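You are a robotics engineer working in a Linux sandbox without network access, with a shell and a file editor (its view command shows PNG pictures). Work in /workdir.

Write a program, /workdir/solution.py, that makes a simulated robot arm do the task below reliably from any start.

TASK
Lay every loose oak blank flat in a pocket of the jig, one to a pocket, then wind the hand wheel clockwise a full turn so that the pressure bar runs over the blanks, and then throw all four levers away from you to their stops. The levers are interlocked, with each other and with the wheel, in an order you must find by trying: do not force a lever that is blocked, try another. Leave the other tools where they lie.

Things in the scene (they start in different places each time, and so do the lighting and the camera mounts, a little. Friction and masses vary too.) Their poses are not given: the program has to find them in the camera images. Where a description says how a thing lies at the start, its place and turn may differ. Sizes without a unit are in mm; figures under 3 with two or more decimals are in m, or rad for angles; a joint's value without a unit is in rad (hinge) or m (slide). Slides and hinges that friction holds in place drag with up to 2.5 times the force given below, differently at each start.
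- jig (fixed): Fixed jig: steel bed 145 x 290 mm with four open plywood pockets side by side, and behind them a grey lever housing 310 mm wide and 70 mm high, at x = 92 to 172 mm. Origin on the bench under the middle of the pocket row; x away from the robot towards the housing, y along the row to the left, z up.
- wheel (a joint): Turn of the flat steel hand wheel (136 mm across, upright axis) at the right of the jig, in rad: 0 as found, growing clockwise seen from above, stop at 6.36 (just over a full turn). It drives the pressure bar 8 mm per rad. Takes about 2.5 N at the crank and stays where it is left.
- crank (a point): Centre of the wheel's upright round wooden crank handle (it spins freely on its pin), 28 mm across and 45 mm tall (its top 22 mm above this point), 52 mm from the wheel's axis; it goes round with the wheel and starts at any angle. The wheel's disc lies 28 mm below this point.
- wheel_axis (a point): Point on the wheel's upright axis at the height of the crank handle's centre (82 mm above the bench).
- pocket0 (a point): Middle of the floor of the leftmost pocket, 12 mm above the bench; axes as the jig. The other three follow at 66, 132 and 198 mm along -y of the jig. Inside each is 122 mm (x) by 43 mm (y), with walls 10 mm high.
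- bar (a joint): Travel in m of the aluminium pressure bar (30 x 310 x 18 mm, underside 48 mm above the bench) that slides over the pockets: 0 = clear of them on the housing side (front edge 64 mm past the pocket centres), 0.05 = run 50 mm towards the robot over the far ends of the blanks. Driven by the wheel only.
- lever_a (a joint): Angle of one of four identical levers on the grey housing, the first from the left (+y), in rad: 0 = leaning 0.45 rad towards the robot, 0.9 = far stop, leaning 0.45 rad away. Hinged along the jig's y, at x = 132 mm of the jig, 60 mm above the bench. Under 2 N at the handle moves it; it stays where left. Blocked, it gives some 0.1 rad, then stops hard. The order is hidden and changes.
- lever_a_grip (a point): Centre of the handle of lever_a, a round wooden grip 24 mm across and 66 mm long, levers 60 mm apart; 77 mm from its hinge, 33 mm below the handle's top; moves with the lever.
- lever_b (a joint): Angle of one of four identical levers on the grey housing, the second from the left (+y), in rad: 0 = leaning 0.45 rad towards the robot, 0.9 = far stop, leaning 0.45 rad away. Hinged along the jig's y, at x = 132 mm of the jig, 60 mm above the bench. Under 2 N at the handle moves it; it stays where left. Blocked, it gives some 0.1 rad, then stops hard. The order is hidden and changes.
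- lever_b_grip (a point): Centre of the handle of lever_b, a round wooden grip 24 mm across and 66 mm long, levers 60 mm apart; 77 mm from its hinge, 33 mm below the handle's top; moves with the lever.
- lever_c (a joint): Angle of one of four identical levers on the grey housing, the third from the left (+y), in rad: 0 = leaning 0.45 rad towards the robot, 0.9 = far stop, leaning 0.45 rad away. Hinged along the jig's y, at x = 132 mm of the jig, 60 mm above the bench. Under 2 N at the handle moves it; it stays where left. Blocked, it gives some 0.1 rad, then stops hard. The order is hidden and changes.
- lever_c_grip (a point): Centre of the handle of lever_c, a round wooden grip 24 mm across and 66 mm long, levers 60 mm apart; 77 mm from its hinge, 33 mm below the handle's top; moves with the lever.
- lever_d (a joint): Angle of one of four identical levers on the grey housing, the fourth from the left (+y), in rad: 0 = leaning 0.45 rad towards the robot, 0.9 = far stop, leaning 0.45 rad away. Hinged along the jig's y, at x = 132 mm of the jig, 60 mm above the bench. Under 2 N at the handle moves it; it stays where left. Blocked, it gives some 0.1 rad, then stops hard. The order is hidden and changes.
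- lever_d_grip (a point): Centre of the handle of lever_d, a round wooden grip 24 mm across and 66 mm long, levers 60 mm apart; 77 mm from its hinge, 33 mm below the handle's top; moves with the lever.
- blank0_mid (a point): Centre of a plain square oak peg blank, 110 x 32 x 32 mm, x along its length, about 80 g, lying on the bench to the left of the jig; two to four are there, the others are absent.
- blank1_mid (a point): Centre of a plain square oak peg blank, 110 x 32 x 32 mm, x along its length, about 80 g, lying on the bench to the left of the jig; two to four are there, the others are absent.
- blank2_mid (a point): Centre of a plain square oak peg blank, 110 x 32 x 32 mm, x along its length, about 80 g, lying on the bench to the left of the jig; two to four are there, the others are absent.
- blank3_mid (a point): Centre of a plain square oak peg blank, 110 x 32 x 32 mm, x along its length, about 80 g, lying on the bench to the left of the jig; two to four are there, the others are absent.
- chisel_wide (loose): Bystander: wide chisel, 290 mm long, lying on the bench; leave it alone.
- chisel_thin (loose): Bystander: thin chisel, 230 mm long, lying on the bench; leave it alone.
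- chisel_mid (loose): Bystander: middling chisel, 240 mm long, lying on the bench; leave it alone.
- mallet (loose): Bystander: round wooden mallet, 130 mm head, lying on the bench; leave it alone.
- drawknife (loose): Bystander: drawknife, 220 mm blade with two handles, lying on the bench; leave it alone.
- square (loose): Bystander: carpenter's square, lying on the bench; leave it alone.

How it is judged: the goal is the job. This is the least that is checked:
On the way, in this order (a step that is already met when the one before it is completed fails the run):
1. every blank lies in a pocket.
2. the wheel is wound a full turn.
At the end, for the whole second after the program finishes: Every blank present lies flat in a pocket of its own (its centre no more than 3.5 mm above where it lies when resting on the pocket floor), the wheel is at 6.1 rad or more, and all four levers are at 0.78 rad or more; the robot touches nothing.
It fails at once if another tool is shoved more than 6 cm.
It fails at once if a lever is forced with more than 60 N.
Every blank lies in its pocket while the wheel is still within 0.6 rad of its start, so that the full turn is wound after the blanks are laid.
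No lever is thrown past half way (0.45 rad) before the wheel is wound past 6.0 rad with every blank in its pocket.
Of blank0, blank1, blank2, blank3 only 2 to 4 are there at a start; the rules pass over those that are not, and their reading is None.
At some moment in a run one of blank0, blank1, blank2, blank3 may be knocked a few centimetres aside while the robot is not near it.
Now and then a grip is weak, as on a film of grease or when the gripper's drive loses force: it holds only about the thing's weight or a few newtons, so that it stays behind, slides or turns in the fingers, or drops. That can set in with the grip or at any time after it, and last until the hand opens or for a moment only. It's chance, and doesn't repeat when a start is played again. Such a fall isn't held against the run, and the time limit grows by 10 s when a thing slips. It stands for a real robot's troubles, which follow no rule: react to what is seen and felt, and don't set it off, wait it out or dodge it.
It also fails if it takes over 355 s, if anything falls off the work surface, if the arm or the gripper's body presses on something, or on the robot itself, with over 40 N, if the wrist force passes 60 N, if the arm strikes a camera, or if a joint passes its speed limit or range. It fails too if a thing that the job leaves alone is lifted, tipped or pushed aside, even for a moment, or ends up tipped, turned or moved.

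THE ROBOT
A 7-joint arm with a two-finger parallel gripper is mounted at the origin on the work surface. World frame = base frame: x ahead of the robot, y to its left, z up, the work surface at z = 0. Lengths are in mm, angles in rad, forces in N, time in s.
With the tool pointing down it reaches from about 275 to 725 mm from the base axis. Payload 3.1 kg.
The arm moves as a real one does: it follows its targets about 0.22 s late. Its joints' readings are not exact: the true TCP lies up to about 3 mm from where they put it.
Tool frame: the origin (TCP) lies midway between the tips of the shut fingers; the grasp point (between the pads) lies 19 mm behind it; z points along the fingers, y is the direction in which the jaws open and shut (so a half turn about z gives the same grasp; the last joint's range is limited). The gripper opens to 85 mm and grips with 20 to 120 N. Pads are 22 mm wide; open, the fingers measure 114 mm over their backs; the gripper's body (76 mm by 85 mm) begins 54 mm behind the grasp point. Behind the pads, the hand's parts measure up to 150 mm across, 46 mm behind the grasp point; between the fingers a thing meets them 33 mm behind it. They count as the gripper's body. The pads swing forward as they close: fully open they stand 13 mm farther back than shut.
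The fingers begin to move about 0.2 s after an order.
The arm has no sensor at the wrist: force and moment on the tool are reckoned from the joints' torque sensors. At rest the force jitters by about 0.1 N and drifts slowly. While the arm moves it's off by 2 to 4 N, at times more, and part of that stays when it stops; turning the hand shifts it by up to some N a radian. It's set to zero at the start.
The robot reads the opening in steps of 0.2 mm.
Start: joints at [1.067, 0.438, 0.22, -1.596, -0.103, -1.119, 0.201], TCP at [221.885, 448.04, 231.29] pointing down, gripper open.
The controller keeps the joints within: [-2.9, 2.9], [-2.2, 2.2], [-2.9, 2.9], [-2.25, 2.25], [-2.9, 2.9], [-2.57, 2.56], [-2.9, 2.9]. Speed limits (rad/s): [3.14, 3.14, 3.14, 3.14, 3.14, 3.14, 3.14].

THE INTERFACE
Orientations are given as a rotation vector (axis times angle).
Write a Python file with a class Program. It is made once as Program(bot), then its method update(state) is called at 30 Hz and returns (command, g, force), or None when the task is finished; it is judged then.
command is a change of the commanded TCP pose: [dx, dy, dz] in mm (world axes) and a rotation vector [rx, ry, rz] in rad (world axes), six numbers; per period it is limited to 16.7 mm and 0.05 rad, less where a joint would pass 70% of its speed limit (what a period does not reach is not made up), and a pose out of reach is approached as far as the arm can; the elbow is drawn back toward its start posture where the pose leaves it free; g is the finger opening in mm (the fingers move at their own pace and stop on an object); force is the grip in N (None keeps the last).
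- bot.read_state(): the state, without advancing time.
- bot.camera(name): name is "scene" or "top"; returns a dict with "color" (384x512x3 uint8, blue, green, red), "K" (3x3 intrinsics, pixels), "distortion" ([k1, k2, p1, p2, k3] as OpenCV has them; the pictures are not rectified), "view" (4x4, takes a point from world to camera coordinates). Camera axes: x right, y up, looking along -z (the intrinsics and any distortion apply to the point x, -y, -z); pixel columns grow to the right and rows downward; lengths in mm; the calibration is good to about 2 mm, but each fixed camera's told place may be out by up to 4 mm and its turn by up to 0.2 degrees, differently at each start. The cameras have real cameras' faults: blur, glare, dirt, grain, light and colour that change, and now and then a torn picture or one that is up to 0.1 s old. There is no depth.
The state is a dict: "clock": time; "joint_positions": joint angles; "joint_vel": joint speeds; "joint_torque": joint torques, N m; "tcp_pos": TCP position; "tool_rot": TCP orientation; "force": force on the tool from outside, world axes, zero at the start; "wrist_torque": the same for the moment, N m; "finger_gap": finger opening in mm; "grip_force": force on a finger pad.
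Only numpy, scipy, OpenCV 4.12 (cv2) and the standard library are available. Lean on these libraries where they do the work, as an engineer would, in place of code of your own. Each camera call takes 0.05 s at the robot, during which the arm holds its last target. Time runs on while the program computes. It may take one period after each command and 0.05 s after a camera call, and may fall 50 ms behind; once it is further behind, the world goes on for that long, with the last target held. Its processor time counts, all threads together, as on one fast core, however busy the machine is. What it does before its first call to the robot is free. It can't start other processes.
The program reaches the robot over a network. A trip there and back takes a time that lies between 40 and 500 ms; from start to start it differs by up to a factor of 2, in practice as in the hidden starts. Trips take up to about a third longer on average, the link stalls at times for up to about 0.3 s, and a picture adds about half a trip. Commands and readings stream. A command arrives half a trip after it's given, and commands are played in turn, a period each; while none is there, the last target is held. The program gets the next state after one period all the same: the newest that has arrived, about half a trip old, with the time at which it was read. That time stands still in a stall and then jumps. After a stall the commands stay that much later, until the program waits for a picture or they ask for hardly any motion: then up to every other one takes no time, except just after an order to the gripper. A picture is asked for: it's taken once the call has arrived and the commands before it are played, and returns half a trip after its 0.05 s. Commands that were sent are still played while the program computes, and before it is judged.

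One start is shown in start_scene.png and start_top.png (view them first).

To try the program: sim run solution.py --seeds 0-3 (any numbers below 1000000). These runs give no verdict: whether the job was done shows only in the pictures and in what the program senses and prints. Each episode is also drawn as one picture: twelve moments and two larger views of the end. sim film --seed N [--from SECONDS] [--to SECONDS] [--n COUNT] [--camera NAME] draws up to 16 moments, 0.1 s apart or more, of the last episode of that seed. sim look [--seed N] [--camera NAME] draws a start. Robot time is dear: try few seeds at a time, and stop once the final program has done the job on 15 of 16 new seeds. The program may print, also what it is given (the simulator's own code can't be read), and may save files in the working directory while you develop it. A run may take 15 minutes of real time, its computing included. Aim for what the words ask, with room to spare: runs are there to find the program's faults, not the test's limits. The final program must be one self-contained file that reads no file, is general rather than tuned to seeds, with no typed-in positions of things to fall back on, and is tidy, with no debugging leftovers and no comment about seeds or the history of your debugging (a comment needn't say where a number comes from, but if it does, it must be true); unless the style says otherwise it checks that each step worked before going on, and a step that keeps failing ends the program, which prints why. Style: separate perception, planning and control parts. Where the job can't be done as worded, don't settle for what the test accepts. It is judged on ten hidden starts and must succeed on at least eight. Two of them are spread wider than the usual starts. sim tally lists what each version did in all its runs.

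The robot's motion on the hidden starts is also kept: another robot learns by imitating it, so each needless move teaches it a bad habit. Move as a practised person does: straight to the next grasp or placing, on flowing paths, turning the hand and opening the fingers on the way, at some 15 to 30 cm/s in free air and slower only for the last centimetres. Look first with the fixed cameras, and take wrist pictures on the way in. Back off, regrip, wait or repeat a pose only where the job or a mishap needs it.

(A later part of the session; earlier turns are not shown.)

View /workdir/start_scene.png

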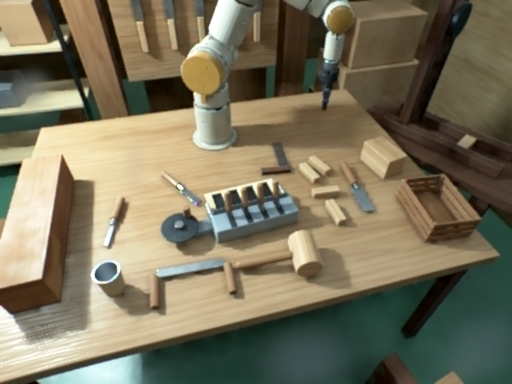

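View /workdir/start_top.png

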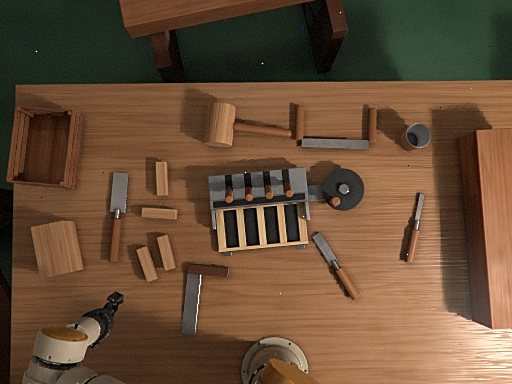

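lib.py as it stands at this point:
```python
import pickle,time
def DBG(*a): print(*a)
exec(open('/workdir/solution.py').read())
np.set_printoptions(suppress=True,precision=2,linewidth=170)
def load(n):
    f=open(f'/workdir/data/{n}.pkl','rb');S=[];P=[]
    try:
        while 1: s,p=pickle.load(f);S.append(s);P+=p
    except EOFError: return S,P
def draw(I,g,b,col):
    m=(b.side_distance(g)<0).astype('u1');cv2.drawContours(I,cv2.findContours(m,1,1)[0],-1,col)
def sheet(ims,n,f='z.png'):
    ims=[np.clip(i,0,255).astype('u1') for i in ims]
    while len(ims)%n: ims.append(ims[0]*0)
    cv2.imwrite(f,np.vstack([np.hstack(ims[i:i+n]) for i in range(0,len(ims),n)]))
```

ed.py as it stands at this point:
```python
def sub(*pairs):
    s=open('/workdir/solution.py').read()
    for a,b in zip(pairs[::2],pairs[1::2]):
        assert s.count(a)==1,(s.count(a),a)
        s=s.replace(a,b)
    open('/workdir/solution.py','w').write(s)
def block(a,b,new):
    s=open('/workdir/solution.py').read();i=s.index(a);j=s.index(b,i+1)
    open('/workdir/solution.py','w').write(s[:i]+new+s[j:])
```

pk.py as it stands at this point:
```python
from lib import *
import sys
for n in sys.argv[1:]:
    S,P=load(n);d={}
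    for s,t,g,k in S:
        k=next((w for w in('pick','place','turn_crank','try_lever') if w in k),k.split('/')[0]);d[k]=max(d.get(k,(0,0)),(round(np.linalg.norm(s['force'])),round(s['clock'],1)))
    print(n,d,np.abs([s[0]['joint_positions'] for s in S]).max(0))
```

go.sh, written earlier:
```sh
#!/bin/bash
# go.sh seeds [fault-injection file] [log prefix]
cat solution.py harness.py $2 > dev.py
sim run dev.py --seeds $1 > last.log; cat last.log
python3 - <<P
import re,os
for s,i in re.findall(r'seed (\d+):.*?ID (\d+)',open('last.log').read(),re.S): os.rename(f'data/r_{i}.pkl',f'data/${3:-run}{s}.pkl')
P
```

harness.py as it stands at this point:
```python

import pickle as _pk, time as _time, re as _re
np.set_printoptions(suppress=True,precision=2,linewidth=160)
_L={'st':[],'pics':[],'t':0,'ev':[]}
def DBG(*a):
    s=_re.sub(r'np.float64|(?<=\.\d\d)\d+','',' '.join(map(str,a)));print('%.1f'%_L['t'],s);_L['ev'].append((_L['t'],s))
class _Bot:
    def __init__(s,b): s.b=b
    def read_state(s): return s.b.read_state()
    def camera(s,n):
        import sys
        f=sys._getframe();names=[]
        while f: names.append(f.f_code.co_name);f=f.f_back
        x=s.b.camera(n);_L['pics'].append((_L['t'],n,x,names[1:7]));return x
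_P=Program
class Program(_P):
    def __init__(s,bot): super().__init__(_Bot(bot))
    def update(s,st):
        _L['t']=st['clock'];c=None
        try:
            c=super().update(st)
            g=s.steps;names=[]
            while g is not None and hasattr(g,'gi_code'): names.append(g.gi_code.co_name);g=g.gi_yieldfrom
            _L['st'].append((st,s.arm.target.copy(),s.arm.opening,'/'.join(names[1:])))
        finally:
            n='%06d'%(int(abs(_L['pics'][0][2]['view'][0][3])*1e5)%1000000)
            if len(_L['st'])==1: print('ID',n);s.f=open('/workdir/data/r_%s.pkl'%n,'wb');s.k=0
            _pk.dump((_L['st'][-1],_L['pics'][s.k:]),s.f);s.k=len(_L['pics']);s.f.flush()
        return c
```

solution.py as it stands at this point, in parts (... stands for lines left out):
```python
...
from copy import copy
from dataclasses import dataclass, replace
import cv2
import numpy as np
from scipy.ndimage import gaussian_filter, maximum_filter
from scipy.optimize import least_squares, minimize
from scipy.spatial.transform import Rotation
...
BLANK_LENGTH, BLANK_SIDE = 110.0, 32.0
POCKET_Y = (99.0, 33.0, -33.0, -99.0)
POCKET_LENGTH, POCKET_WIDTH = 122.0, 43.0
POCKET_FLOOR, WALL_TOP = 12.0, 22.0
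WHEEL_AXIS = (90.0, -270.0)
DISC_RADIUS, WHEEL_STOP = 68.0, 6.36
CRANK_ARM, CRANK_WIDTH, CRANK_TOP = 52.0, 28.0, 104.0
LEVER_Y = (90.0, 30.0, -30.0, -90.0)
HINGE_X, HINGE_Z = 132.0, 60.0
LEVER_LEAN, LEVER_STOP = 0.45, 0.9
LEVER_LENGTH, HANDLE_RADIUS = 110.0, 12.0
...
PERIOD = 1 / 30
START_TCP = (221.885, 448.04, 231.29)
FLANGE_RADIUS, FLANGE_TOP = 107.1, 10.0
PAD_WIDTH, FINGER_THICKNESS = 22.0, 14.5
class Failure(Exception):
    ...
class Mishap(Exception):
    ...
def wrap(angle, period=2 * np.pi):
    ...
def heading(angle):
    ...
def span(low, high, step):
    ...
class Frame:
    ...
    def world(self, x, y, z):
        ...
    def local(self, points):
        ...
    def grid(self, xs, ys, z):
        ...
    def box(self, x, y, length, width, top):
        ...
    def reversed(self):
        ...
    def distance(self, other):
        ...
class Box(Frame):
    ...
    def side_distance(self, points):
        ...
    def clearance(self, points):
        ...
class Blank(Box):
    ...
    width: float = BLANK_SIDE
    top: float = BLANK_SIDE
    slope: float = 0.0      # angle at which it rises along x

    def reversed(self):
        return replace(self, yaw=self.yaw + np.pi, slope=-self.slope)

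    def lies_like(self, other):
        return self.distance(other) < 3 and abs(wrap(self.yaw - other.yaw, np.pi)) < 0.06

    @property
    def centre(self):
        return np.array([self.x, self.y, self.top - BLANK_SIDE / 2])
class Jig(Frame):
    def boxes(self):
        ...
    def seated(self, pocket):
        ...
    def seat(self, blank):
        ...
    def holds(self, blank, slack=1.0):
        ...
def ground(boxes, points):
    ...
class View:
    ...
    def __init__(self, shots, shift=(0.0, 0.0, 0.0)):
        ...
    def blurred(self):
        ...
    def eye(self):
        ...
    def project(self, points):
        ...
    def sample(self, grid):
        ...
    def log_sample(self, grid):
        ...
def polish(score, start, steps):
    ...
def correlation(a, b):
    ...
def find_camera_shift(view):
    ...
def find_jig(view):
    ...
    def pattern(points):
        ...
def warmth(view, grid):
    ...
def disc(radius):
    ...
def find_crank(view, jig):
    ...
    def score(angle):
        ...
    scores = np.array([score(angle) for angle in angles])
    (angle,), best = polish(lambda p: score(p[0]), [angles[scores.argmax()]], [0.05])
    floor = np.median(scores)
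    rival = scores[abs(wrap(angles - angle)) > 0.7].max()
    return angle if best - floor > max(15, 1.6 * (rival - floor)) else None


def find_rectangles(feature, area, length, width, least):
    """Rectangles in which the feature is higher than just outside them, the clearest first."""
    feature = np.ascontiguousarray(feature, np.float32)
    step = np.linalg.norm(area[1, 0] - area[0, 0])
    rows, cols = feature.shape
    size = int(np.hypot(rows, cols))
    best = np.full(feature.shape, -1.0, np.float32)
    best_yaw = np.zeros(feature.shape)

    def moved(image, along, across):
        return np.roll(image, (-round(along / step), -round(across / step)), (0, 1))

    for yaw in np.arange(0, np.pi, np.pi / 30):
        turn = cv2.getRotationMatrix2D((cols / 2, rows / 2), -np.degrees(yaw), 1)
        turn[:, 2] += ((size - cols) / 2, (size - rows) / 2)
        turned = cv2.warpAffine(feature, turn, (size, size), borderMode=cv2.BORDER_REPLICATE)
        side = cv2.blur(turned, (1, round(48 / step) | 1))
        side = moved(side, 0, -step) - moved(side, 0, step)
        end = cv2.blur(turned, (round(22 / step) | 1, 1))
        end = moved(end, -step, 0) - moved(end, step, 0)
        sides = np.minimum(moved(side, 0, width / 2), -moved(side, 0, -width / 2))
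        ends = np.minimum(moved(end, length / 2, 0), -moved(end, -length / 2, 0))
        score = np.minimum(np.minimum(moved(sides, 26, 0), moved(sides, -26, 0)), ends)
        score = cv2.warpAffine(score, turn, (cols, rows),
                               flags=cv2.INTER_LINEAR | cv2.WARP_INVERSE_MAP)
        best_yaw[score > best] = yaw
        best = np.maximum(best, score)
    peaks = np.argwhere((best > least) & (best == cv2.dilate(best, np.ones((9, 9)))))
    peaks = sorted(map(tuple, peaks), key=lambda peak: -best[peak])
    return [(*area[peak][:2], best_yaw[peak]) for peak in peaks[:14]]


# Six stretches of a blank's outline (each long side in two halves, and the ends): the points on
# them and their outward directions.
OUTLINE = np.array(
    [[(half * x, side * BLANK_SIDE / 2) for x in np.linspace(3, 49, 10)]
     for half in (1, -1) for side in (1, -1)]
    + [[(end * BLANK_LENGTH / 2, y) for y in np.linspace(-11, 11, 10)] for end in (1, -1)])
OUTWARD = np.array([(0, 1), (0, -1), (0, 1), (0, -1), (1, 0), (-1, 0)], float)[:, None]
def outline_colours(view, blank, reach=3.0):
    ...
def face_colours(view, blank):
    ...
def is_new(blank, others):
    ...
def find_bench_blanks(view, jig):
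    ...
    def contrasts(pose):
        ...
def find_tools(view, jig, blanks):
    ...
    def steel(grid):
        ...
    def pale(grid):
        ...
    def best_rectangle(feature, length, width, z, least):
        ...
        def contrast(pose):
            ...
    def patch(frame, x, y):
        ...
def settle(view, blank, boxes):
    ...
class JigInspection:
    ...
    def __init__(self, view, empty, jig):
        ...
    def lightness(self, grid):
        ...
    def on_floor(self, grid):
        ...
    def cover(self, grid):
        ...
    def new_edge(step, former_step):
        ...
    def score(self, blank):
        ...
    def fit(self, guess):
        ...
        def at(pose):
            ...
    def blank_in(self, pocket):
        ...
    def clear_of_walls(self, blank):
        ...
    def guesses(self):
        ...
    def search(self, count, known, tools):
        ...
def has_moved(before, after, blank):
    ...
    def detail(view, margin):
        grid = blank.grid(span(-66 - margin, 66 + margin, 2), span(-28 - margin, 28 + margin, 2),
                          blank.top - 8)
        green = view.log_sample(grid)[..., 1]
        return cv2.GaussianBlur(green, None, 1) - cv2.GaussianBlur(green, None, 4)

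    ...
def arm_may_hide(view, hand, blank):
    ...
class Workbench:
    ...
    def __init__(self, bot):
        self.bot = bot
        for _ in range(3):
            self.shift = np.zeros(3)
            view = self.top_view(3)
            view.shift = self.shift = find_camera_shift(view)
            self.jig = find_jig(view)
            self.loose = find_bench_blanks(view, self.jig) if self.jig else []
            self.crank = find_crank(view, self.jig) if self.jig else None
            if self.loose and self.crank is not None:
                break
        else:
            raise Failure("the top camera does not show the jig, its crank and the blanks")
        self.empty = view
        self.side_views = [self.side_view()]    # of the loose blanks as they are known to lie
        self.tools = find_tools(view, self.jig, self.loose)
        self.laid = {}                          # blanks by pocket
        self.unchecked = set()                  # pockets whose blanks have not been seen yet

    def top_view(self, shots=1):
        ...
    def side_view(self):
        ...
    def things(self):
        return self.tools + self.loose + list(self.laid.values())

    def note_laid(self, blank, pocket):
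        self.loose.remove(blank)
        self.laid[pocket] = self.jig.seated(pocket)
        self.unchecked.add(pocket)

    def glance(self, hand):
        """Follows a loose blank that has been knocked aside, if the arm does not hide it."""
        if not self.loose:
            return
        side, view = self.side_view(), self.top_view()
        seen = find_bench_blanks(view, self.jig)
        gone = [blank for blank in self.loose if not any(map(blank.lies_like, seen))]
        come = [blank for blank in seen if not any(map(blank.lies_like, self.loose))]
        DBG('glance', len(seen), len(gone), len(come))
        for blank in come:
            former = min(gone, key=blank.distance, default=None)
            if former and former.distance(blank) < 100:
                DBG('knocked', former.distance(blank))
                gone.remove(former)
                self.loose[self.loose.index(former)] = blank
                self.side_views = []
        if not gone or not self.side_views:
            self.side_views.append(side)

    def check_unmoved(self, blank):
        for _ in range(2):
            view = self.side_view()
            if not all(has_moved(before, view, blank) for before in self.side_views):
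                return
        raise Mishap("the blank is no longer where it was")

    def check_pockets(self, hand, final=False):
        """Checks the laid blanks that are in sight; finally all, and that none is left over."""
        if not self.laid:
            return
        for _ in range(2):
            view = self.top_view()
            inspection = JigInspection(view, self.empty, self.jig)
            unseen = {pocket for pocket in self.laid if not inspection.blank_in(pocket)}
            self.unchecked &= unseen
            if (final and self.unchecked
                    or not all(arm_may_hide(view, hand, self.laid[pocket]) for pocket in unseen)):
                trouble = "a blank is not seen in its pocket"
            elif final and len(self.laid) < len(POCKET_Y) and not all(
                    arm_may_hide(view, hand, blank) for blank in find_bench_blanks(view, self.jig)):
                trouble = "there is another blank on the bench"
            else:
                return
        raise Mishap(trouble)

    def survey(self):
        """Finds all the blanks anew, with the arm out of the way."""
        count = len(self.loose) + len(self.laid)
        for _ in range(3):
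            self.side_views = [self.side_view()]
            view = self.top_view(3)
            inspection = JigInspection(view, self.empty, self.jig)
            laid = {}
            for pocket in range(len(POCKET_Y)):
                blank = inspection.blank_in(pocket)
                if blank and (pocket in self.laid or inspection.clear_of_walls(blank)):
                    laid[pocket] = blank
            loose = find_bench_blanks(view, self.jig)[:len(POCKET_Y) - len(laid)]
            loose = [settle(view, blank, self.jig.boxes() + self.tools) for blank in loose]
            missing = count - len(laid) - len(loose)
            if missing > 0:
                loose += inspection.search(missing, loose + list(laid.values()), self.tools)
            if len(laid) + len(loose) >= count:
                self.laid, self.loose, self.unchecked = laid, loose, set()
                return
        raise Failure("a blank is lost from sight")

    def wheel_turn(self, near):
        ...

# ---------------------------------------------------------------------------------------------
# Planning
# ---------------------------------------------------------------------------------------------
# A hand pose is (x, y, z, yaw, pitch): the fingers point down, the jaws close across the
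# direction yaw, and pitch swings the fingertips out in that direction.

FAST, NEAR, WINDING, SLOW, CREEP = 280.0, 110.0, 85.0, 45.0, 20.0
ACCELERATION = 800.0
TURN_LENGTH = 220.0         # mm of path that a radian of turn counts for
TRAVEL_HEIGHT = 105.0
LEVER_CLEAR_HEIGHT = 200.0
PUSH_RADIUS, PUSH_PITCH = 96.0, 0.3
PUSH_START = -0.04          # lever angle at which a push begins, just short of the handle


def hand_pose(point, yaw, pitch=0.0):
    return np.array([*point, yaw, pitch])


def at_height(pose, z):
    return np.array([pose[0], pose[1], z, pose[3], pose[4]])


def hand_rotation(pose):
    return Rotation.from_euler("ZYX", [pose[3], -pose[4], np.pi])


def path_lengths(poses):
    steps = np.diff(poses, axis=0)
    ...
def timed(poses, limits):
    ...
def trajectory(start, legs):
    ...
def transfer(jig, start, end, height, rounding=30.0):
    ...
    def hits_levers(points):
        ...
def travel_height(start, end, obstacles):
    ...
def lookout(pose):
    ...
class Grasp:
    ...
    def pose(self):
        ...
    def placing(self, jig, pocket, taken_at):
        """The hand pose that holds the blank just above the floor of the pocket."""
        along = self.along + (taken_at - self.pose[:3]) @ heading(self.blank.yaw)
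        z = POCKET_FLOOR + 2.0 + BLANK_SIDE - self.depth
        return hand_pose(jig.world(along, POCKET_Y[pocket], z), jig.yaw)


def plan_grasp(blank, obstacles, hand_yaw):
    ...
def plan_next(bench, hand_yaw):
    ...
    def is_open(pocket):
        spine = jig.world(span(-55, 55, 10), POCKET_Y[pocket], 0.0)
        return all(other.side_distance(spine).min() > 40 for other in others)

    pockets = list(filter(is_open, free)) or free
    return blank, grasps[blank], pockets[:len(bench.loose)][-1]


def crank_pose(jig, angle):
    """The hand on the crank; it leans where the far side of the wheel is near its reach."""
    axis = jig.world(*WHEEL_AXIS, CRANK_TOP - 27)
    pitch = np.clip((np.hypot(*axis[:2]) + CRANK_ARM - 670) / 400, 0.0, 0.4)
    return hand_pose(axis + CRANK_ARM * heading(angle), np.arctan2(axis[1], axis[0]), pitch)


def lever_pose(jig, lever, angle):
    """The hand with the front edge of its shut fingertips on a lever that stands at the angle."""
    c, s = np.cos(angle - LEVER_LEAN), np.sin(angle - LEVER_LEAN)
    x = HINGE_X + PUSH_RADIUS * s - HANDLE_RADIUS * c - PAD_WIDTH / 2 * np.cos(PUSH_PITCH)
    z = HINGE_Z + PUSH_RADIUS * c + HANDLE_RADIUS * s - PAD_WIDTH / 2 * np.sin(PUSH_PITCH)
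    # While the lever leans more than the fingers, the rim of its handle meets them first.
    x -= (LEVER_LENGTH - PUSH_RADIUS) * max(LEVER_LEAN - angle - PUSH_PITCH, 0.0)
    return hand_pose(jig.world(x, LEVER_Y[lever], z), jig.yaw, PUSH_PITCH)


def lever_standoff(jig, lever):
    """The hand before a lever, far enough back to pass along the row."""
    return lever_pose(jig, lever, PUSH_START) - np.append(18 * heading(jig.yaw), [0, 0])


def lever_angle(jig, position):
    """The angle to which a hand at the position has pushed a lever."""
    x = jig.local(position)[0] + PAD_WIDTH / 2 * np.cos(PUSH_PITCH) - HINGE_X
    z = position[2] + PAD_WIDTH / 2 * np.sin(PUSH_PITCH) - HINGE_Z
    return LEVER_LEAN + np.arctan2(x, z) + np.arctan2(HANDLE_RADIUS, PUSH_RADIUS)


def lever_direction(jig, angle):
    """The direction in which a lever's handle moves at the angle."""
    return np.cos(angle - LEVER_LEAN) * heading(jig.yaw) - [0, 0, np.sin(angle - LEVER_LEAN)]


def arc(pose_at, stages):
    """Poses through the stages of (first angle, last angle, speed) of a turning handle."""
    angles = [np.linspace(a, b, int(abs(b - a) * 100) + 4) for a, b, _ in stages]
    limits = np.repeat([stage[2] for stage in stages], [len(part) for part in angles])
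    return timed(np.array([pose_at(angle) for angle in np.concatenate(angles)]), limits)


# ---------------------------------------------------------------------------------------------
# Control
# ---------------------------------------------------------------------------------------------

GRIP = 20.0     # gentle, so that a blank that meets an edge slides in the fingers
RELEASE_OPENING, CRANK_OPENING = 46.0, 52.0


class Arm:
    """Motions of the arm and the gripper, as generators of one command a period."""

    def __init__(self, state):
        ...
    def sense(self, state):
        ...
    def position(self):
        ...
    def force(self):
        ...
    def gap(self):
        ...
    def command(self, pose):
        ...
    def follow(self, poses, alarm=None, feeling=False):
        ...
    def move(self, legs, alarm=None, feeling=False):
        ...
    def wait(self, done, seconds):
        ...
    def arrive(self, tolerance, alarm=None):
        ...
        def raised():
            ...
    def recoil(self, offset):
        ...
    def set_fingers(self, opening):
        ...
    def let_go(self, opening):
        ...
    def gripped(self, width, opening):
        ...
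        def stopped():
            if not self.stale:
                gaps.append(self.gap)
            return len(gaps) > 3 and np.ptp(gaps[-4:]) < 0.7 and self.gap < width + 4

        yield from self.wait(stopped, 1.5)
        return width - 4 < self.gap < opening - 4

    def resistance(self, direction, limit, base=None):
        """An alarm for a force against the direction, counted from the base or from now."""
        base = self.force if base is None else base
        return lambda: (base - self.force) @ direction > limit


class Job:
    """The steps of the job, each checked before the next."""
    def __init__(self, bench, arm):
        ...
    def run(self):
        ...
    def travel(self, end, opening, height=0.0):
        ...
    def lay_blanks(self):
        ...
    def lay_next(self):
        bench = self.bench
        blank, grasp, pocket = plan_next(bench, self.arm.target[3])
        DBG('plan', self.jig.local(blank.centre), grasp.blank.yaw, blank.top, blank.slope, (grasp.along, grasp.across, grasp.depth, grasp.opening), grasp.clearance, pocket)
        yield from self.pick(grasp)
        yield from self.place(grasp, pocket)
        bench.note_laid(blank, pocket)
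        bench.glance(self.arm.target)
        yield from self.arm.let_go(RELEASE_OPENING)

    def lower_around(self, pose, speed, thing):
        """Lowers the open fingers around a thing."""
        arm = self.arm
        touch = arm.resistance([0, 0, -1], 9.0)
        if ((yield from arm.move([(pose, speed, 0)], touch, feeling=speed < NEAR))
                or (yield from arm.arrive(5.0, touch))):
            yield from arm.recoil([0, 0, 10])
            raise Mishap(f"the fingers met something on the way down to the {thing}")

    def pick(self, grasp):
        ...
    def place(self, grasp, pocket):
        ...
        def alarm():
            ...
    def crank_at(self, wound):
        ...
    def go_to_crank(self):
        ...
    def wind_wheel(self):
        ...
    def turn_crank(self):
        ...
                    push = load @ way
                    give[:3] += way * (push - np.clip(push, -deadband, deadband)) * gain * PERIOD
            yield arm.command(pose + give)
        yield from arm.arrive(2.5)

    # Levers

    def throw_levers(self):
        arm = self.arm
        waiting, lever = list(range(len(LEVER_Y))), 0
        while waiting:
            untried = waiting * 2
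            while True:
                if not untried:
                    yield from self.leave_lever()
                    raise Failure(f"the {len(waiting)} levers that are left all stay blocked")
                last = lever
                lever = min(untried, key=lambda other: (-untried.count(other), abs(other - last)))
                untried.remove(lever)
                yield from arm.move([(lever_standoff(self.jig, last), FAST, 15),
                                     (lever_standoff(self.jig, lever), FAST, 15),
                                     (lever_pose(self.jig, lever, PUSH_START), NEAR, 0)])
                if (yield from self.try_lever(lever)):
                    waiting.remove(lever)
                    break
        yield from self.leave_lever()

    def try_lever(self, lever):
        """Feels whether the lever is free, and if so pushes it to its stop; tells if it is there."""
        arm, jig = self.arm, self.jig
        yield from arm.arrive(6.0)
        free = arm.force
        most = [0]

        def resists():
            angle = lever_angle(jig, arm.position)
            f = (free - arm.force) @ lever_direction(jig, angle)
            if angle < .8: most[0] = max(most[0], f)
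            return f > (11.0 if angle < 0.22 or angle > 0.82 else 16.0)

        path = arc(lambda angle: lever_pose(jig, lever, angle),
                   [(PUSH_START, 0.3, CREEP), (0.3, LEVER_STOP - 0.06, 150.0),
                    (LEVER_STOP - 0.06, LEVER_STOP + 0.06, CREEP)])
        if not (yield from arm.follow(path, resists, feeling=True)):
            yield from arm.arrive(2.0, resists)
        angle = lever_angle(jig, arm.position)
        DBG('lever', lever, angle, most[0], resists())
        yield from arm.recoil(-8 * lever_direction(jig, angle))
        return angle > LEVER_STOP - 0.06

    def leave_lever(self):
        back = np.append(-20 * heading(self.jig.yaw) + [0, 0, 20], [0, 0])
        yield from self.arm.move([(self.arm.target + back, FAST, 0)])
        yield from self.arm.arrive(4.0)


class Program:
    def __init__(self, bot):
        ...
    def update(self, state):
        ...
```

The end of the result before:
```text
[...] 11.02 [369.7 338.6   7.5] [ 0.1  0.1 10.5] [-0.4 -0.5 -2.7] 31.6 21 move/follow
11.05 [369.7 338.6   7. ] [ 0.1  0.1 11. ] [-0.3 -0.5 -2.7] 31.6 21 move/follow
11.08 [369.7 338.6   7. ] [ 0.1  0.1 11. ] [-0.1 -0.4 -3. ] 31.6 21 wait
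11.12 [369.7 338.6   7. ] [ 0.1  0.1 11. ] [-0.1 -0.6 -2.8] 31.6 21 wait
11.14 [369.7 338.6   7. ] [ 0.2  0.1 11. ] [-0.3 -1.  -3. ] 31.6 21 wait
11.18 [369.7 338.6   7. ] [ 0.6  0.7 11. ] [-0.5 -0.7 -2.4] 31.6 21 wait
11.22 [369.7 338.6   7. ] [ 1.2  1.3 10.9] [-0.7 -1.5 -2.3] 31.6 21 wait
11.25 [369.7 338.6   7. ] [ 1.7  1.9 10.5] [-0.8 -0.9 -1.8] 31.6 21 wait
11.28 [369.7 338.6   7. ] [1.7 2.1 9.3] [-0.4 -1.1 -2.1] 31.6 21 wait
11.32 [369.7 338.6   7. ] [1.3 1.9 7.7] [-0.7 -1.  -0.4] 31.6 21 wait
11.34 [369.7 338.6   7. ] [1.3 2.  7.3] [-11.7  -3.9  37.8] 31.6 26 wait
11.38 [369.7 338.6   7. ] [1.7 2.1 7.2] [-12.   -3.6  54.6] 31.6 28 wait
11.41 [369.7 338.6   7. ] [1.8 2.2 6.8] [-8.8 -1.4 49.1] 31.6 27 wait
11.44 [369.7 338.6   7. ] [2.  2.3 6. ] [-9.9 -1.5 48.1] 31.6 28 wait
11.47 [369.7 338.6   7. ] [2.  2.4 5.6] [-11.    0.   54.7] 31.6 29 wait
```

```bash
cd /workdir; cat > t5.py <<'E'
from lib import *
ims=[]
for n,ts in(('run19',(0,8.3,16.6,19.8,22.4,25.2)),('run27',(0,8.1,22.1,25,29.8,32.6))):
    S,P=load(n)
    for t in ts:
        p=min((p for p in P if p[1]=='scene'),key=lambda p:abs(p[0]-t));ims.append(cv2.resize(p[2]['color'][110:220,250:390],None,fx=4,fy=4,interpolation=cv2.INTER_CUBIC))
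sheet(ims,3)
E
python3 t5.py
```

View /workdir/z.png

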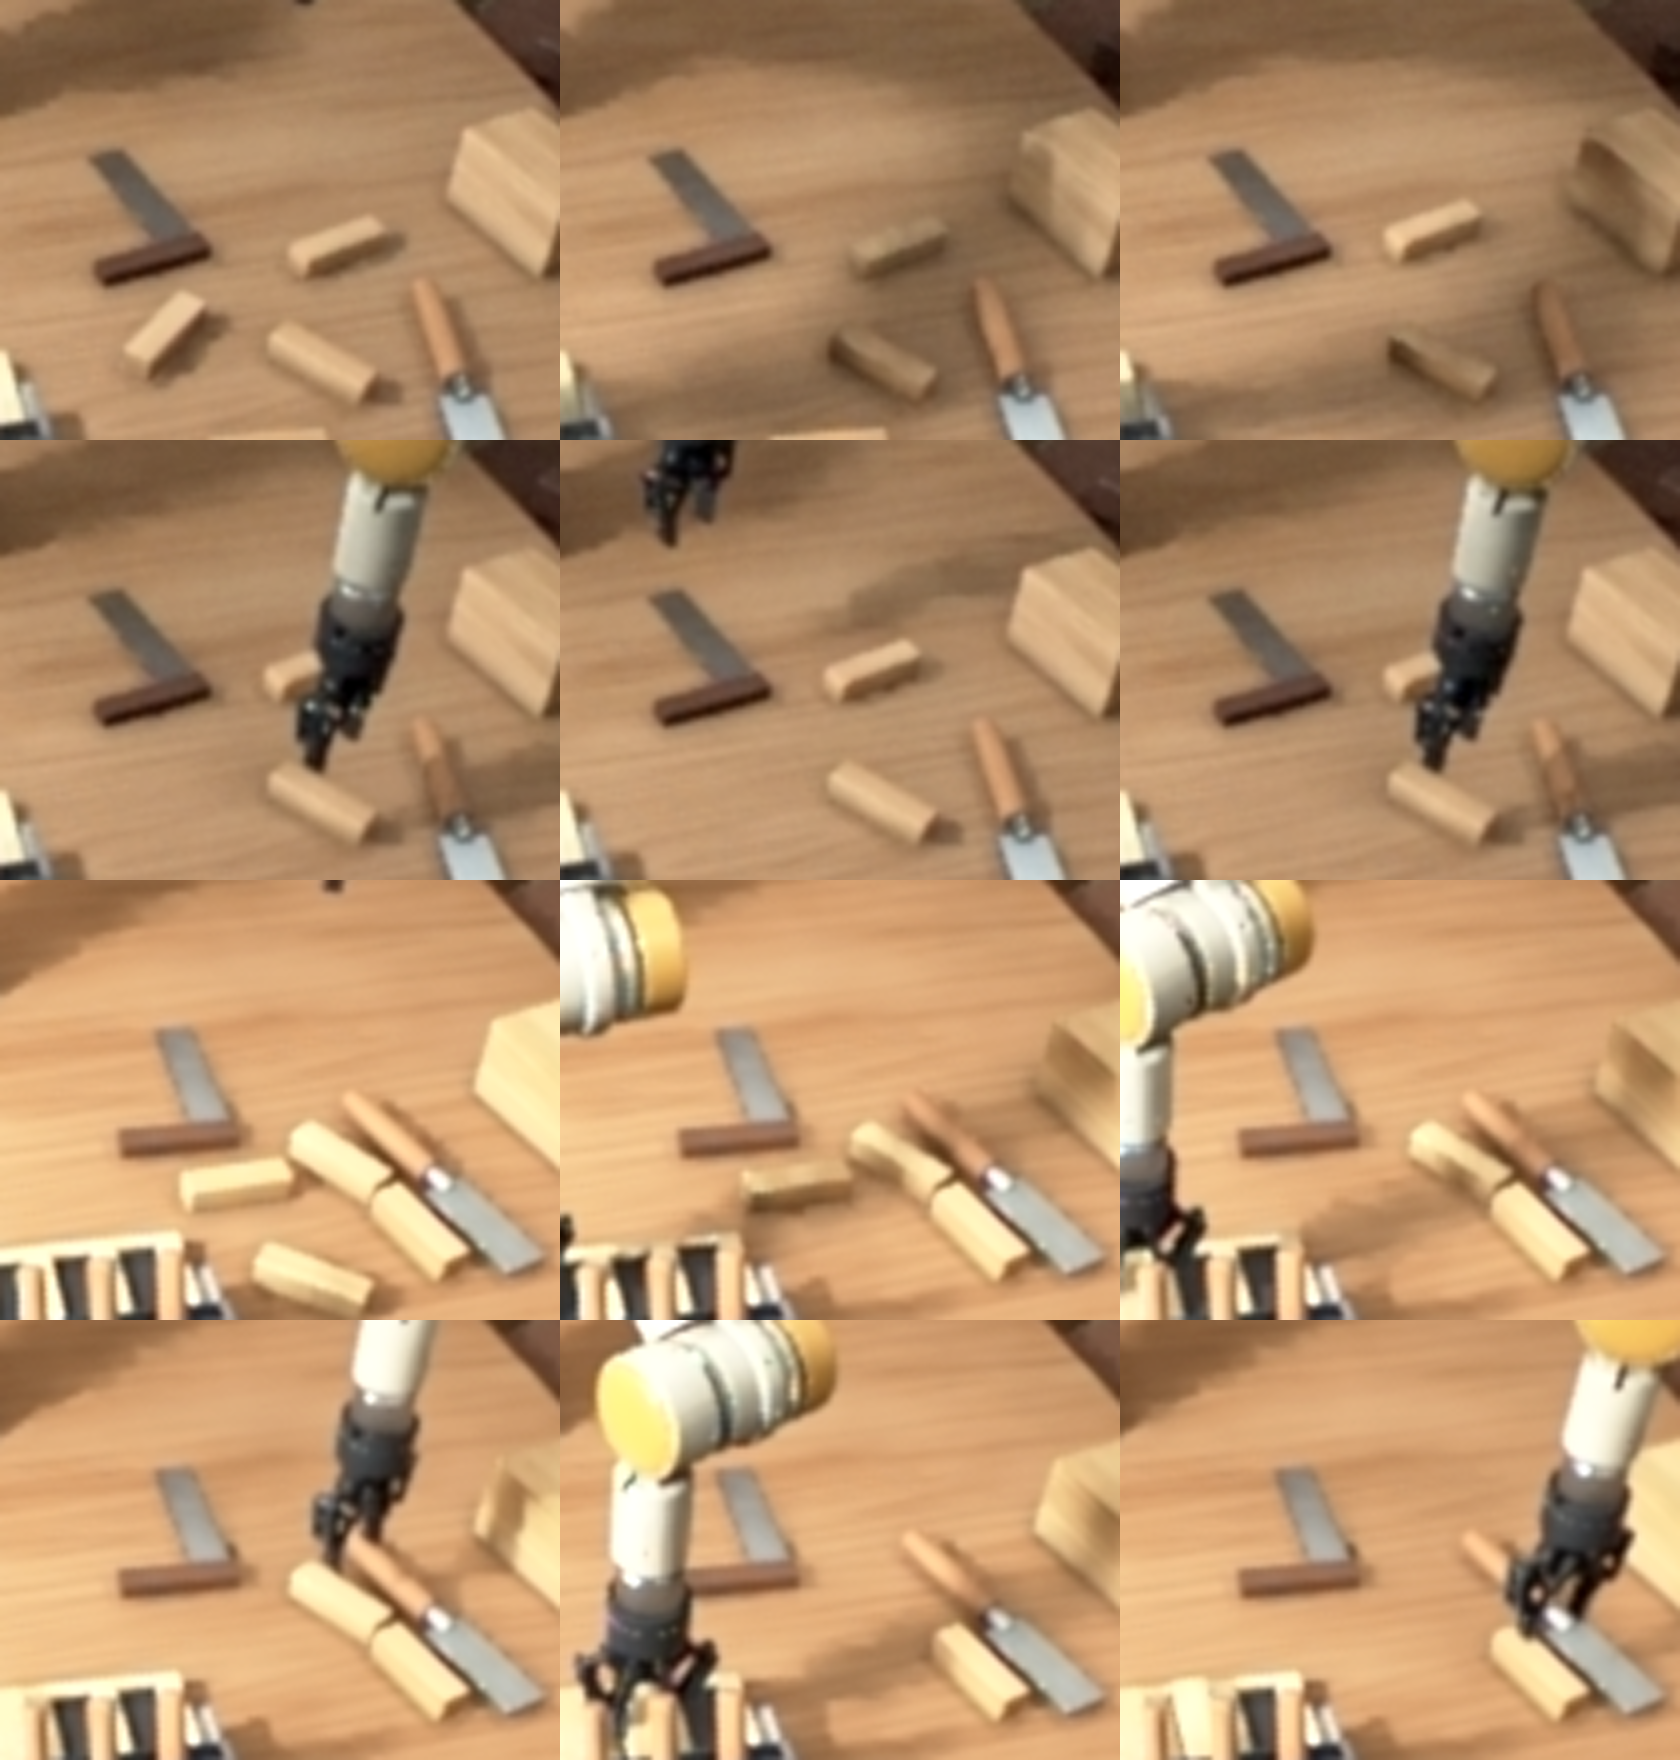

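```bash
cd /workdir; python3 - <<'E'
from ed import *
block('    def glance(self, hand)','    def check_pockets','''    def glance(self):
        """Follows a loose blank that has been knocked aside, if the arm does not hide it."""
        if not self.loose:
            return
        side = self.side_view()
        seen = find_bench_blanks(self.top_view(), self.jig)
        gone = [blank for blank in self.loose if not any(map(blank.lies_like, seen))]
        come = [blank for blank in seen if not any(map(blank.lies_like, self.loose))]
        if gone or come: DBG('glance', len(seen), len(gone), len(come))
        for blank, side_views in self.loose.items():
            if blank not in gone:
                side_views.append(side)
        for blank in come:
            former = min(gone, key=blank.distance, default=None)
            if former and former.distance(blank) < 100:
                print(f"A blank has moved by {former.distance(blank):.0f} mm.")
                gone.remove(former)
                del self.loose[former]
                self.loose[blank] = [side]

    def check_unmoved(self, blank):
        for _ in range(2):
            view = self.side_view()
            if not all(has_moved(before, view, blank) for before in self.loose[blank]):
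                return
        raise Mishap("the blank is no longer where it was")

''')
block('    def lower_around','    # Levers','''    def lower_beside(self, thing, pose, speed):
        arm = self.arm
        touch = arm.resistance(DOWN, 4.0 if speed < NEAR else 9.0)
        if ((yield from arm.move([(pose, speed, 0)], touch, feeling=speed < NEAR))
                or (yield from arm.arrive(5.0, touch))):
            yield from arm.recoil(-10 * DOWN)
            raise Mishap(f"the fingers met something on the way down to the {thing}")

    def pick(self, blank, grasp):
        arm, bench, pose = self.arm, self.bench, grasp.pose
        top = pose[2] + grasp.depth
        yield from self.travel(at_height(pose, top + 38), grasp.opening)
        bench.check_unmoved(blank)
        if grasp.clearance < 5 or blank.raised:
            yield from arm.move([(at_height(pose, top + 2), NEAR, 0)])
            yield from arm.arrive(1.5)
            yield from self.lower_beside("blank", pose, FEEL)
        else:
            yield from arm.arrive(12.0)
            yield from self.lower_beside("blank", pose, NEAR)
        yield from arm.set_fingers(0.0)
        try:
            bench.check_pockets(arm.target)
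            if not (yield from arm.gripped(BLANK_SIDE, grasp.opening)):
                raise Mishap("the fingers closed on no blank")
        except Mishap:
            yield from arm.let_go(grasp.opening)
            raise

    def place(self, grasp, pocket):
        """Carries the blank to the pocket, lowers it by feel and orders the fingers open."""
        arm, jig = self.arm, self.jig
        pose = grasp.placing(jig, pocket, arm.position)
        # How low a blank hangs is less sure if it was not taken from the bare bench.
        above = at_height(pose, pose[2] + (24 if grasp.blank.raised else 11))
        clear_of_bar = moved(at_height(pose, 72), -10 * heading(jig.yaw))
        height = max(travel_height(arm.target, pose, self.bench.things()), arm.target[2] + 45)
        legs = transfer(jig, arm.target, clear_of_bar, height)
        legs += [(clear_of_bar, FAST, 10), (above, 70.0, 0)]

        def lost():
            return arm.gap < BLANK_SIDE - 6

        if not ((yield from arm.move(legs, lost)) or (yield from arm.arrive(3.5, lost))):
            touch = arm.resistance(DOWN, 4.5)
            if ((yield from arm.move([(pose, FEEL, 0)], touch, feeling=True))
                    or (yield from arm.arrive(2.0, touch))):
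                DBG('touched', arm.position[2] - pose[2])
                yield from arm.recoil(-4 * DOWN)
        if lost():
            arm.opening = arm.gap
            raise Mishap("the blank slipped from the fingers")
        yield from arm.set_fingers(RELEASE_OPENING)

    # Wheel

    def behind_crank(self):
        return crank_pose(self.jig, self.bench.crank - self.wound + 0.25)

    def go_to_crank(self):
        yield from self.travel(at_height(self.behind_crank(), CRANK_TOP + 15), 0.0, CRANK_TOP + 35)

    def wind_wheel(self):
        """Starts above the crank; ends before the first lever with the full turn seen."""
        goal = WHEEL_STOP + 0.02
        for attempt in range(4):
            if attempt:
                yield from self.go_to_crank()
            try:
                yield from self.turn_crank(goal)
            except Mishap as mishap:
                print(f"Looking again: {mishap}.")
            aside = lever_standoff(self.jig, 0)
            yield from self.travel(aside, 0.0, aside[2])
            self.wound = self.bench.wheel_turn(near=self.wound)
            if self.wound > 2 * np.pi - 0.01 * (attempt + 1):
                return
            DBG('short', self.wound)
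            if self.wound > WHEEL_STOP - 0.3:
                goal += 0.05
        raise Failure(f"the wheel does not go past {self.wound:.2f} rad")

    def turn_crank(self, goal):
        """Drives the crank round before the shut fingertips, up to the stop.

        The handle rolls on them freely; clamped in them, it would bind against the stiff arm.
        """
        arm, jig, start = self.arm, self.jig, self.bench.crank
        yield from arm.arrive(10.0)
        yield from self.lower_beside("crank", self.behind_crank(), NEAR)
        free = arm.force

        def onward():
            return heading(start - self.wound - np.pi / 2)

        def resists():
            self.wound += wrap(start - crank_angle(jig, arm.position) - self.wound)
            return (free - arm.force) @ onward() > (14.0 if self.wound > goal - 0.15 else 20.0)

        last_bit = max(self.wound - 0.1, WHEEL_STOP - 0.09)
        path = arc(lambda turn: crank_pose(jig, start - turn),
                   [(self.wound - 0.25, last_bit, NEAR), (last_bit, goal, TOUCH)])
        if not (yield from arm.follow(path, resists)):
            yield from arm.arrive(1.5, resists)
        DBG('crank end', self.wound, (free - arm.force) @ onward())
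        yield from arm.recoil(-6 * onward())

''')
block('def crank_pose','def lever_standoff','''def crank_pose(jig, angle):
    """The shut fingertips against the trailing side of a crank that stands at the angle.

    The hand leans where the far side of the wheel is near the end of its reach.
    """
    axis = jig.world(*WHEEL_AXIS, CRANK_TOP - 20)
    pitch = np.clip((np.hypot(*axis[:2]) + CRANK_ARM - 690) / 400, 0.0, 0.4)
    point = axis + CRANK_ARM * heading(angle + crank_lead(jig, angle))
    return hand_pose(point, jig.yaw, pitch)


def crank_lead(jig, angle):
    """The turn by which a crank at the angle is ahead of the fingertips that touch it."""
    leads = span(0.35, 0.8, 0.03)
    tips = Box(yaw=jig.yaw, length=PAD_WIDTH, width=2 * FINGER_THICKNESS)
    distances = tips.side_distance(CRANK_ARM * (heading(angle) - heading(angle + leads)))
    return np.interp(CRANK_WIDTH / 2, distances, leads)


def crank_angle(jig, position):
    """The angle to which a hand at the position has pushed the crank."""
    x, y, _ = position - jig.world(*WHEEL_AXIS, 0.0)
    bearing = np.arctan2(y, x)
    return bearing - crank_lead(jig, bearing - 0.55)


def push_pitch(jig):
    """The hand leans to reach the levers, but less where that would fold the elbow too far."""
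    return np.clip((np.hypot(jig.x, jig.y) - 360) / 400, 0.08, 0.3)


def lever_pose(jig, lever, angle):
    """The hand with the front edge of its shut fingertips on a lever that stands at the angle."""
    pitch = push_pitch(jig)
    c, s = np.cos(angle - LEVER_LEAN), np.sin(angle - LEVER_LEAN)
    x = HINGE_X + PUSH_RADIUS * s - HANDLE_RADIUS * c - PAD_WIDTH / 2 * np.cos(pitch)
    z = HINGE_Z + PUSH_RADIUS * c + HANDLE_RADIUS * s - PAD_WIDTH / 2 * np.sin(pitch)
    # While the lever leans more than the fingers, the rim of its handle meets them first.
    x -= (LEVER_LENGTH - PUSH_RADIUS) * max(LEVER_LEAN - angle - pitch, 0.0)
    return hand_pose(jig.world(x, LEVER_Y[lever], z), jig.yaw, pitch)


''')
block('    def throw_levers','    def try_lever','''    def throw_levers(self):
        """Tries the unthrown levers, nearest first, until one goes; twice round at most."""
        waiting, lever = list(range(len(LEVER_Y))), 0
        untried = waiting * 2
        while untried:
            last = lever
            lever = min(untried, key=lambda other: (-untried.count(other), abs(other - last)))
            untried.remove(lever)
            yield from self.arm.move([(lever_standoff(self.jig, last), FAST, 15),
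                                      (lever_standoff(self.jig, lever), FAST, 15),
                                      (lever_pose(self.jig, lever, PUSH_START), NEAR, 0)])
            if (yield from self.try_lever(lever)):
                waiting.remove(lever)
                untried = waiting * 2
        clear = moved(self.arm.target, -20 * (heading(self.jig.yaw) + DOWN))
        yield from self.arm.move([(clear, FAST, 0)])
        yield from self.arm.arrive(4.0)
        if waiting:
            raise Failure(f"{len(waiting)} of the levers stay blocked")

''')
block('    def leave_lever','class Program','\n')
sub('''            self.loose = find_bench_blanks(view, self.jig) if''','''            blanks = find_bench_blanks(view, self.jig) if''','if self.loose and self.crank','if blanks and self.crank',
'''        self.side_views = [self.side_view()]    # of the loose blanks as they are known to lie
        self.tools = find_tools(view, self.jig, self.loose)
        self.laid = {}                          # blanks by pocket
        self.unchecked = set()                  # pockets whose blanks have not been seen yet
''','''        side = self.side_view()
        self.tools = find_tools(view, self.jig, blanks)
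        self.loose = {blank: [side] for blank in blanks}    # with side views of it as it lies
        self.laid = {}                                      # blanks by pocket
        self.unchecked = set()                              # pockets filled but not yet seen
''','self.tools + self.loose + list(self.laid.values())','[*self.tools, *self.loose, *self.laid.values()]','self.loose.remove(blank)','del self.loose[blank]',
'self.side_views = [self.side_view()]','side = self.side_view()',
'self.laid, self.loose, self.unchecked = laid, loose, set()','self.laid, self.unchecked = laid, set()\n                self.loose = {blank: [side] for blank in loose}',
'self.pick(grasp)','self.pick(blank, grasp)','bench.glance(self.arm.target)','bench.glance()',
'return cv2.GaussianBlur(green, None, 1) - cv2.GaussianBlur(green, None, 4)','return np.tanh(12 * (cv2.GaussianBlur(green, None, 1) - cv2.GaussianBlur(green, None, 4)))',
'''    def lies_like''','''    @property
    def raised(self):
        return self.top > BLANK_SIDE + 1

    def lies_like''',
'FAST, NEAR, WINDING, SLOW, CREEP = 280.0, 110.0, 85.0, 45.0, 20.0','''FAST, NEAR = 280.0, 110.0   # speeds in free air and close to things
PROBE = 18.0                # against a lever that may be blocked
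TOUCH = 11.0                # up to a stop
FEEL = 8.0                  # downwards, where the arm is stiffest
DOWN = np.array([0.0, 0.0, -1.0])''',
'def hand_rotation','def moved(pose, offset):\n    return hand_pose(pose[:3] + offset, *pose[3:])\n\n\ndef hand_rotation',
'return lever_pose(jig, lever, PUSH_START) - np.append(18 * heading(jig.yaw), [0, 0])','return moved(lever_pose(jig, lever, PUSH_START), -18 * heading(jig.yaw))',
'np.cos(PUSH_PITCH)','np.cos(push_pitch(jig))','np.sin(PUSH_PITCH)','np.sin(push_pitch(jig))','PUSH_RADIUS, PUSH_PITCH = 96.0, 0.3',"PUSH_RADIUS = 96.0          # from a lever's hinge to where it is pushed",
'z = POCKET_FLOOR + 2.0 + BLANK_SIDE - self.depth','z = POCKET_FLOOR + 3.5 + BLANK_SIDE - self.depth + taken_at[2] - self.pose[2]',
'GRIP = 20.0     # gentle, so that a blank that meets an edge slides in the fingers\nRELEASE_OPENING, CRANK_OPENING = 46.0, 52.0','GRIP = 20.0\nRELEASE_OPENING = 46.0',
'''limit, base=None):
        """An alarm for a force against the direction, counted from the base or from now."""
        base = self.force if base is None else base''','''limit):
        """An alarm for a force against the direction that has grown by the limit from now."""
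        base = self.force''',
'''[(PUSH_START, 0.3, CREEP), (0.3, LEVER_STOP - 0.06, 150.0),
                    (LEVER_STOP - 0.06, LEVER_STOP + 0.06, CREEP)])''','''[(PUSH_START, 0.27, PROBE), (0.27, LEVER_STOP - 0.05, 150.0),
                    (LEVER_STOP - 0.05, LEVER_STOP + 0.04, TOUCH)])''','arm.arrive(2.0, resists)','arm.arrive(1.5, resists)')
s=open('solution.py').read();i=s.index('def find_rectangles');j=s.index('# Six stretches')
open('solution.py','w').write(s[:i]+s[i:j].replace('moved(','read(')+s[j:])
E
sed -i "s/^def DBG(\*a):/&\n    if a[0]=='pocket' and (a[-1]<0 or a[-1]>1 and abs(a[2]).max()<2.5) or a[0]=='moved?' and a[1]>.75: return/" harness.py
cat > t6.py <<'E'
from lib import *
import lib
S,P=load('run19');v=View([p[2] for p in P[:3]]);v.shift=find_camera_shift(v);j=find_jig(v);B=find_bench_blanks(v,j)
sc=lambda t:View([min((p for p in P if p[1]=='scene'),key=lambda p:abs(p[0]-t))[2]])
for b in B: print(round(b.x),round(b.y),has_moved(sc(0),sc(16.6),b),has_moved(sc(0),sc(19.8),b))
E
python3 t6.py; ./go.sh 24,19,12,6 | grep -v -e printed -e ID; python3 pk.py run{24,19,12,6}
```

```text
moved? 0.02 0.35
moved? 0.07 0.21
486 215 True True
moved? 0.05 0.39
moved? 0.06 0.4
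667 256 True True
moved? 0.52 0.61
moved? 0.93 0.93
563 355 True False
moved? -0.45 0.94
moved? -0.01 0.36
398 445 True True
seed 24: ran (81.26 s, 0.47 s of it while the program computed)
  peaks (forces smoothed over 0.04 s; joint_speed as a share of its limit): {'wrist_N': 28.81, 'joint_speed': 0.47}
    0.0 plan ((-26.63), (312.96)) -0.77 32.0 0.0 (0.0, 0.0, 18.0, 56.0) 12.0 2
    10.9 plan ((86.36), (431.93)) -1.43 32.0 0.0 (0.0, 0.0, 18.0, 56.0) 12.0 1
    21.1 plan ((127.69), (213.12)) -0.15 32.0 0.0 (-36.0, 4.5, 18.0, 56.0) 7.04 0
    24.6 pocket 1 [3.06 0.6 ] -0.01 1.62
    32.3 pocket 1 [3.2  0.68] 0.00 1.29
    32.3 pocket 0 [ 1.6  -3.29] -0.03 1.19
    37.5 crank end 6.34 4.24
    40.3 short 6.24
    46.6 crank end 6.39 3.19
    52.8 lever 0 0.06 11.29 True
    57.5 lever 1 0.90 3.90 True
    60.5 lever 0 0.06 11.59 True
    65.4 lever 2 0.90 5.24 True
    68.4 lever 3 0.05 11.49 True
    73.5 lever 0 0.90 6.30 True
    78.9 lever 3 0.90 3.98 True
    Done: 3 blanks laid, wheel wound 6.30 rad, four levers thrown.
seed 19: ran (77.62 s, 0.47 s of it while the program computed)
  peaks (forces smoothed over 0.04 s; joint_speed as a share of its limit): {'wrist_N': 26.36, 'joint_speed': 0.4}
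    0.0 plan ((-65.68), (308.96)) -0.89 32.0 0.0 (0.0, 0.0, 18.0, 56.0) 12.0 3
    10.3 plan ((112.54), (358.34)) 1.41 32.0 0.0 (0.0, 0.0, 18.0, 56.0) 12.0 2
    19.7 glance 2 1 1
    A blank has moved by 36 mm.
    20.2 plan ((4.74), (452.32)) 0.58 32.0 0.0 (0.0, 0.0, 18.0, 56.0) 12.0 1
    29.3 glance 2 0 1
    29.8 plan ((-197.42), (519.14)) -1.33 32.0 0.0 (0.0, 0.0, 18.0, 56.0) 12.0 0
    47.1 crank end 6.34 3.40
    52.0 lever 0 0.08 11.20 True
    56.7 lever 1 0.92 4.26 False
    61.8 lever 0 0.92 3.95 False
    65.3 lever 2 0.09 11.29 True
    70.2 lever 3 0.92 7.05 False
    75.4 lever 2 0.92 4.85 False
    Done: 4 blanks laid, wheel wound 6.35 rad, four levers thrown.
seed 12: ran (68.5 s, 0.46 s of it while the program computed)
  peaks (forces smoothed over 0.04 s; joint_speed as a share of its limit): {'wrist_N': 7.96, 'joint_speed': 0.62}
    0.0 plan ((80.71), (261.73)) -0.98 32.0 0.0 (0.0, 0.0, 18.0, 56.0) 12.0 2
    9.9 plan ((-150.39), (305.76)) 0.91 32.0 0.0 (0.0, 0.0, 18.0, 56.0) 12.0 1
    18.4 glance 1 1 1
    A blank has moved by 74 mm.
    18.8 plan ((97.49), (375.55)) -1.24 32.0 0.0 (0.0, 0.0, 18.0, 56.0) 12.0 0
    28.2 touched 5.49
    31.0 pocket 0 [-2.29 -2.61] 0.00 1.41
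    32.8 RESYNC [-2.35 -5.19  2.11]
    36.6 crank end 6.35 3.86
    39.0 short 6.26
    44.4 crank end 6.41 2.73
    51.5 lever 0 0.92 4.99 False
    56.5 lever 1 0.92 6.41 False
    61.4 lever 2 0.92 5.67 False
    66.3 lever 3 0.92 4.75 False
    Done: 3 blanks laid, wheel wound 6.31 rad, four levers thrown.
seed 6: ran (91.3 s, 1.57 s of it while the program computed)
  peaks (forces smoothed over 0.04 s; joint_speed as a share of its limit): {'wrist_N': 19.32, 'joint_speed': 0.34}
    0.0 plan ((53.46), (332.06)) 1.02 32.0 0.0 (0.0, 0.0, 18.0, 56.0) 12.0 2
    10.2 plan ((117.40), (432.03)) 1.05 32.0 0.0 (0.0, 0.0, 18.0, 56.0) 12.0 1
    Looking again: the blank slipped from the fingers.
    17.0 plan ((115.35), (432.14)) 1.06 32.00 5.55e-16 (0.0, 0.0, 18.0, 56.0) 12.0 1
    26.7 glance 2 1 2
    A blank has moved by 44 mm.
    27.3 plan ((70.58), (595.26)) 0.31 32.0 0.0 (0.0, 0.0, 12.0, 56.0) -6.0 0
    Looking again: the fingers met something on the way down to the blank.
    35.6 plan ((71.06), (595.50)) 0.30 32.00 5.55e-16 (0.0, 0.0, 12.0, 56.0) -5.99 0
    Looking again: the fingers met something on the way down to the blank.
    43.8 plan ((71.03), (595.54)) 0.30 32.00 5.55e-16 (0.0, 0.0, 12.0, 56.0) -5.99 0
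    Looking again: the fingers met something on the way down to the blank.
    52.0 plan ((71.16), (595.63)) 0.30 32.00 5.55e-16 (0.0, 0.0, 12.0, 56.0) -5.99 0
    Looking again: the fingers met something on the way down to the blank.
    60.0 plan ((71.46), (595.95)) 0.30 32.00 5.55e-16 (0.0, 0.0, 12.0, 56.0) -5.99 0
    Looking again: the fingers met something on the way down to the blank.
    67.9 plan ((71.49), (595.97)) 0.30 32.00 5.55e-16 (0.0, 0.0, 12.0, 56.0) -5.99 0
    Looking again: the fingers met something on the way down to the blank.
    76.0 plan ((71.60), (595.93)) 0.30 32.00 5.55e-16 (0.0, 0.0, 12.0, 56.0) -5.99 0
    Looking again: the fingers met something on the way down to the blank.
    84.1 plan ((71.61), (595.90)) 0.30 32.00 5.55e-16 (0.0, 0.0, 12.0, 56.0) -5.99 0
    Stopped: laying the blanks keeps failing: the fingers met something on the way down to the blank.
seed 6 drawn, picture: /workdir/pics/film_52_6.png
seed 12 drawn, picture: /workdir/pics/film_52_12.png
seed 19 drawn, picture: /workdir/pics/film_52_19.png
seed 24 drawn, picture: /workdir/pics/film_52_24.png
4 run
run24 {'pick': (22, 15.4), 'place': (7, 25.6), 'lay_blanks': (5, 32.2), 'turn_crank': (9, 37.0), 'wind_wheel': (6, 37.8), 'throw_levers': (31, 79.2), 'try_lever': (18, 78.9), '': (3, 79.8)} [1.07 1.03 0.42 2.06 0.37 1.3  2.23]
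run19 {'pick': (20, 34.3), 'place': (27, 34.5), 'lay_blanks': (5, 41.2), 'turn_crank': (12, 43.8), 'wind_wheel': (7, 47.4), 'throw_levers': (22, 65.7), 'try_lever': (17, 52.1), '': (2, 76.2)} [1.07 1.14 0.7  1.79 0.6  1.31 2.38]
run12 {'pick': (21, 14.0), 'place': (8, 14.3), 'lay_blanks': (8, 28.6), 'turn_crank': (11, 33.4), 'wind_wheel': (7, 40.9), 'throw_levers': (12, 51.8), 'try_lever': (8, 60.4), '': (1, 67.1)} [1.07 1.28 0.82 1.82 0.75 1.6  2.09]
run6 {'pick': (15, 21.8), 'place': (6, 24.6), 'lay_blanks': (22, 33.6), '': (10, 89.9)} [1.07 1.03 0.39 2.17 0.36 1.2  0.81]
```

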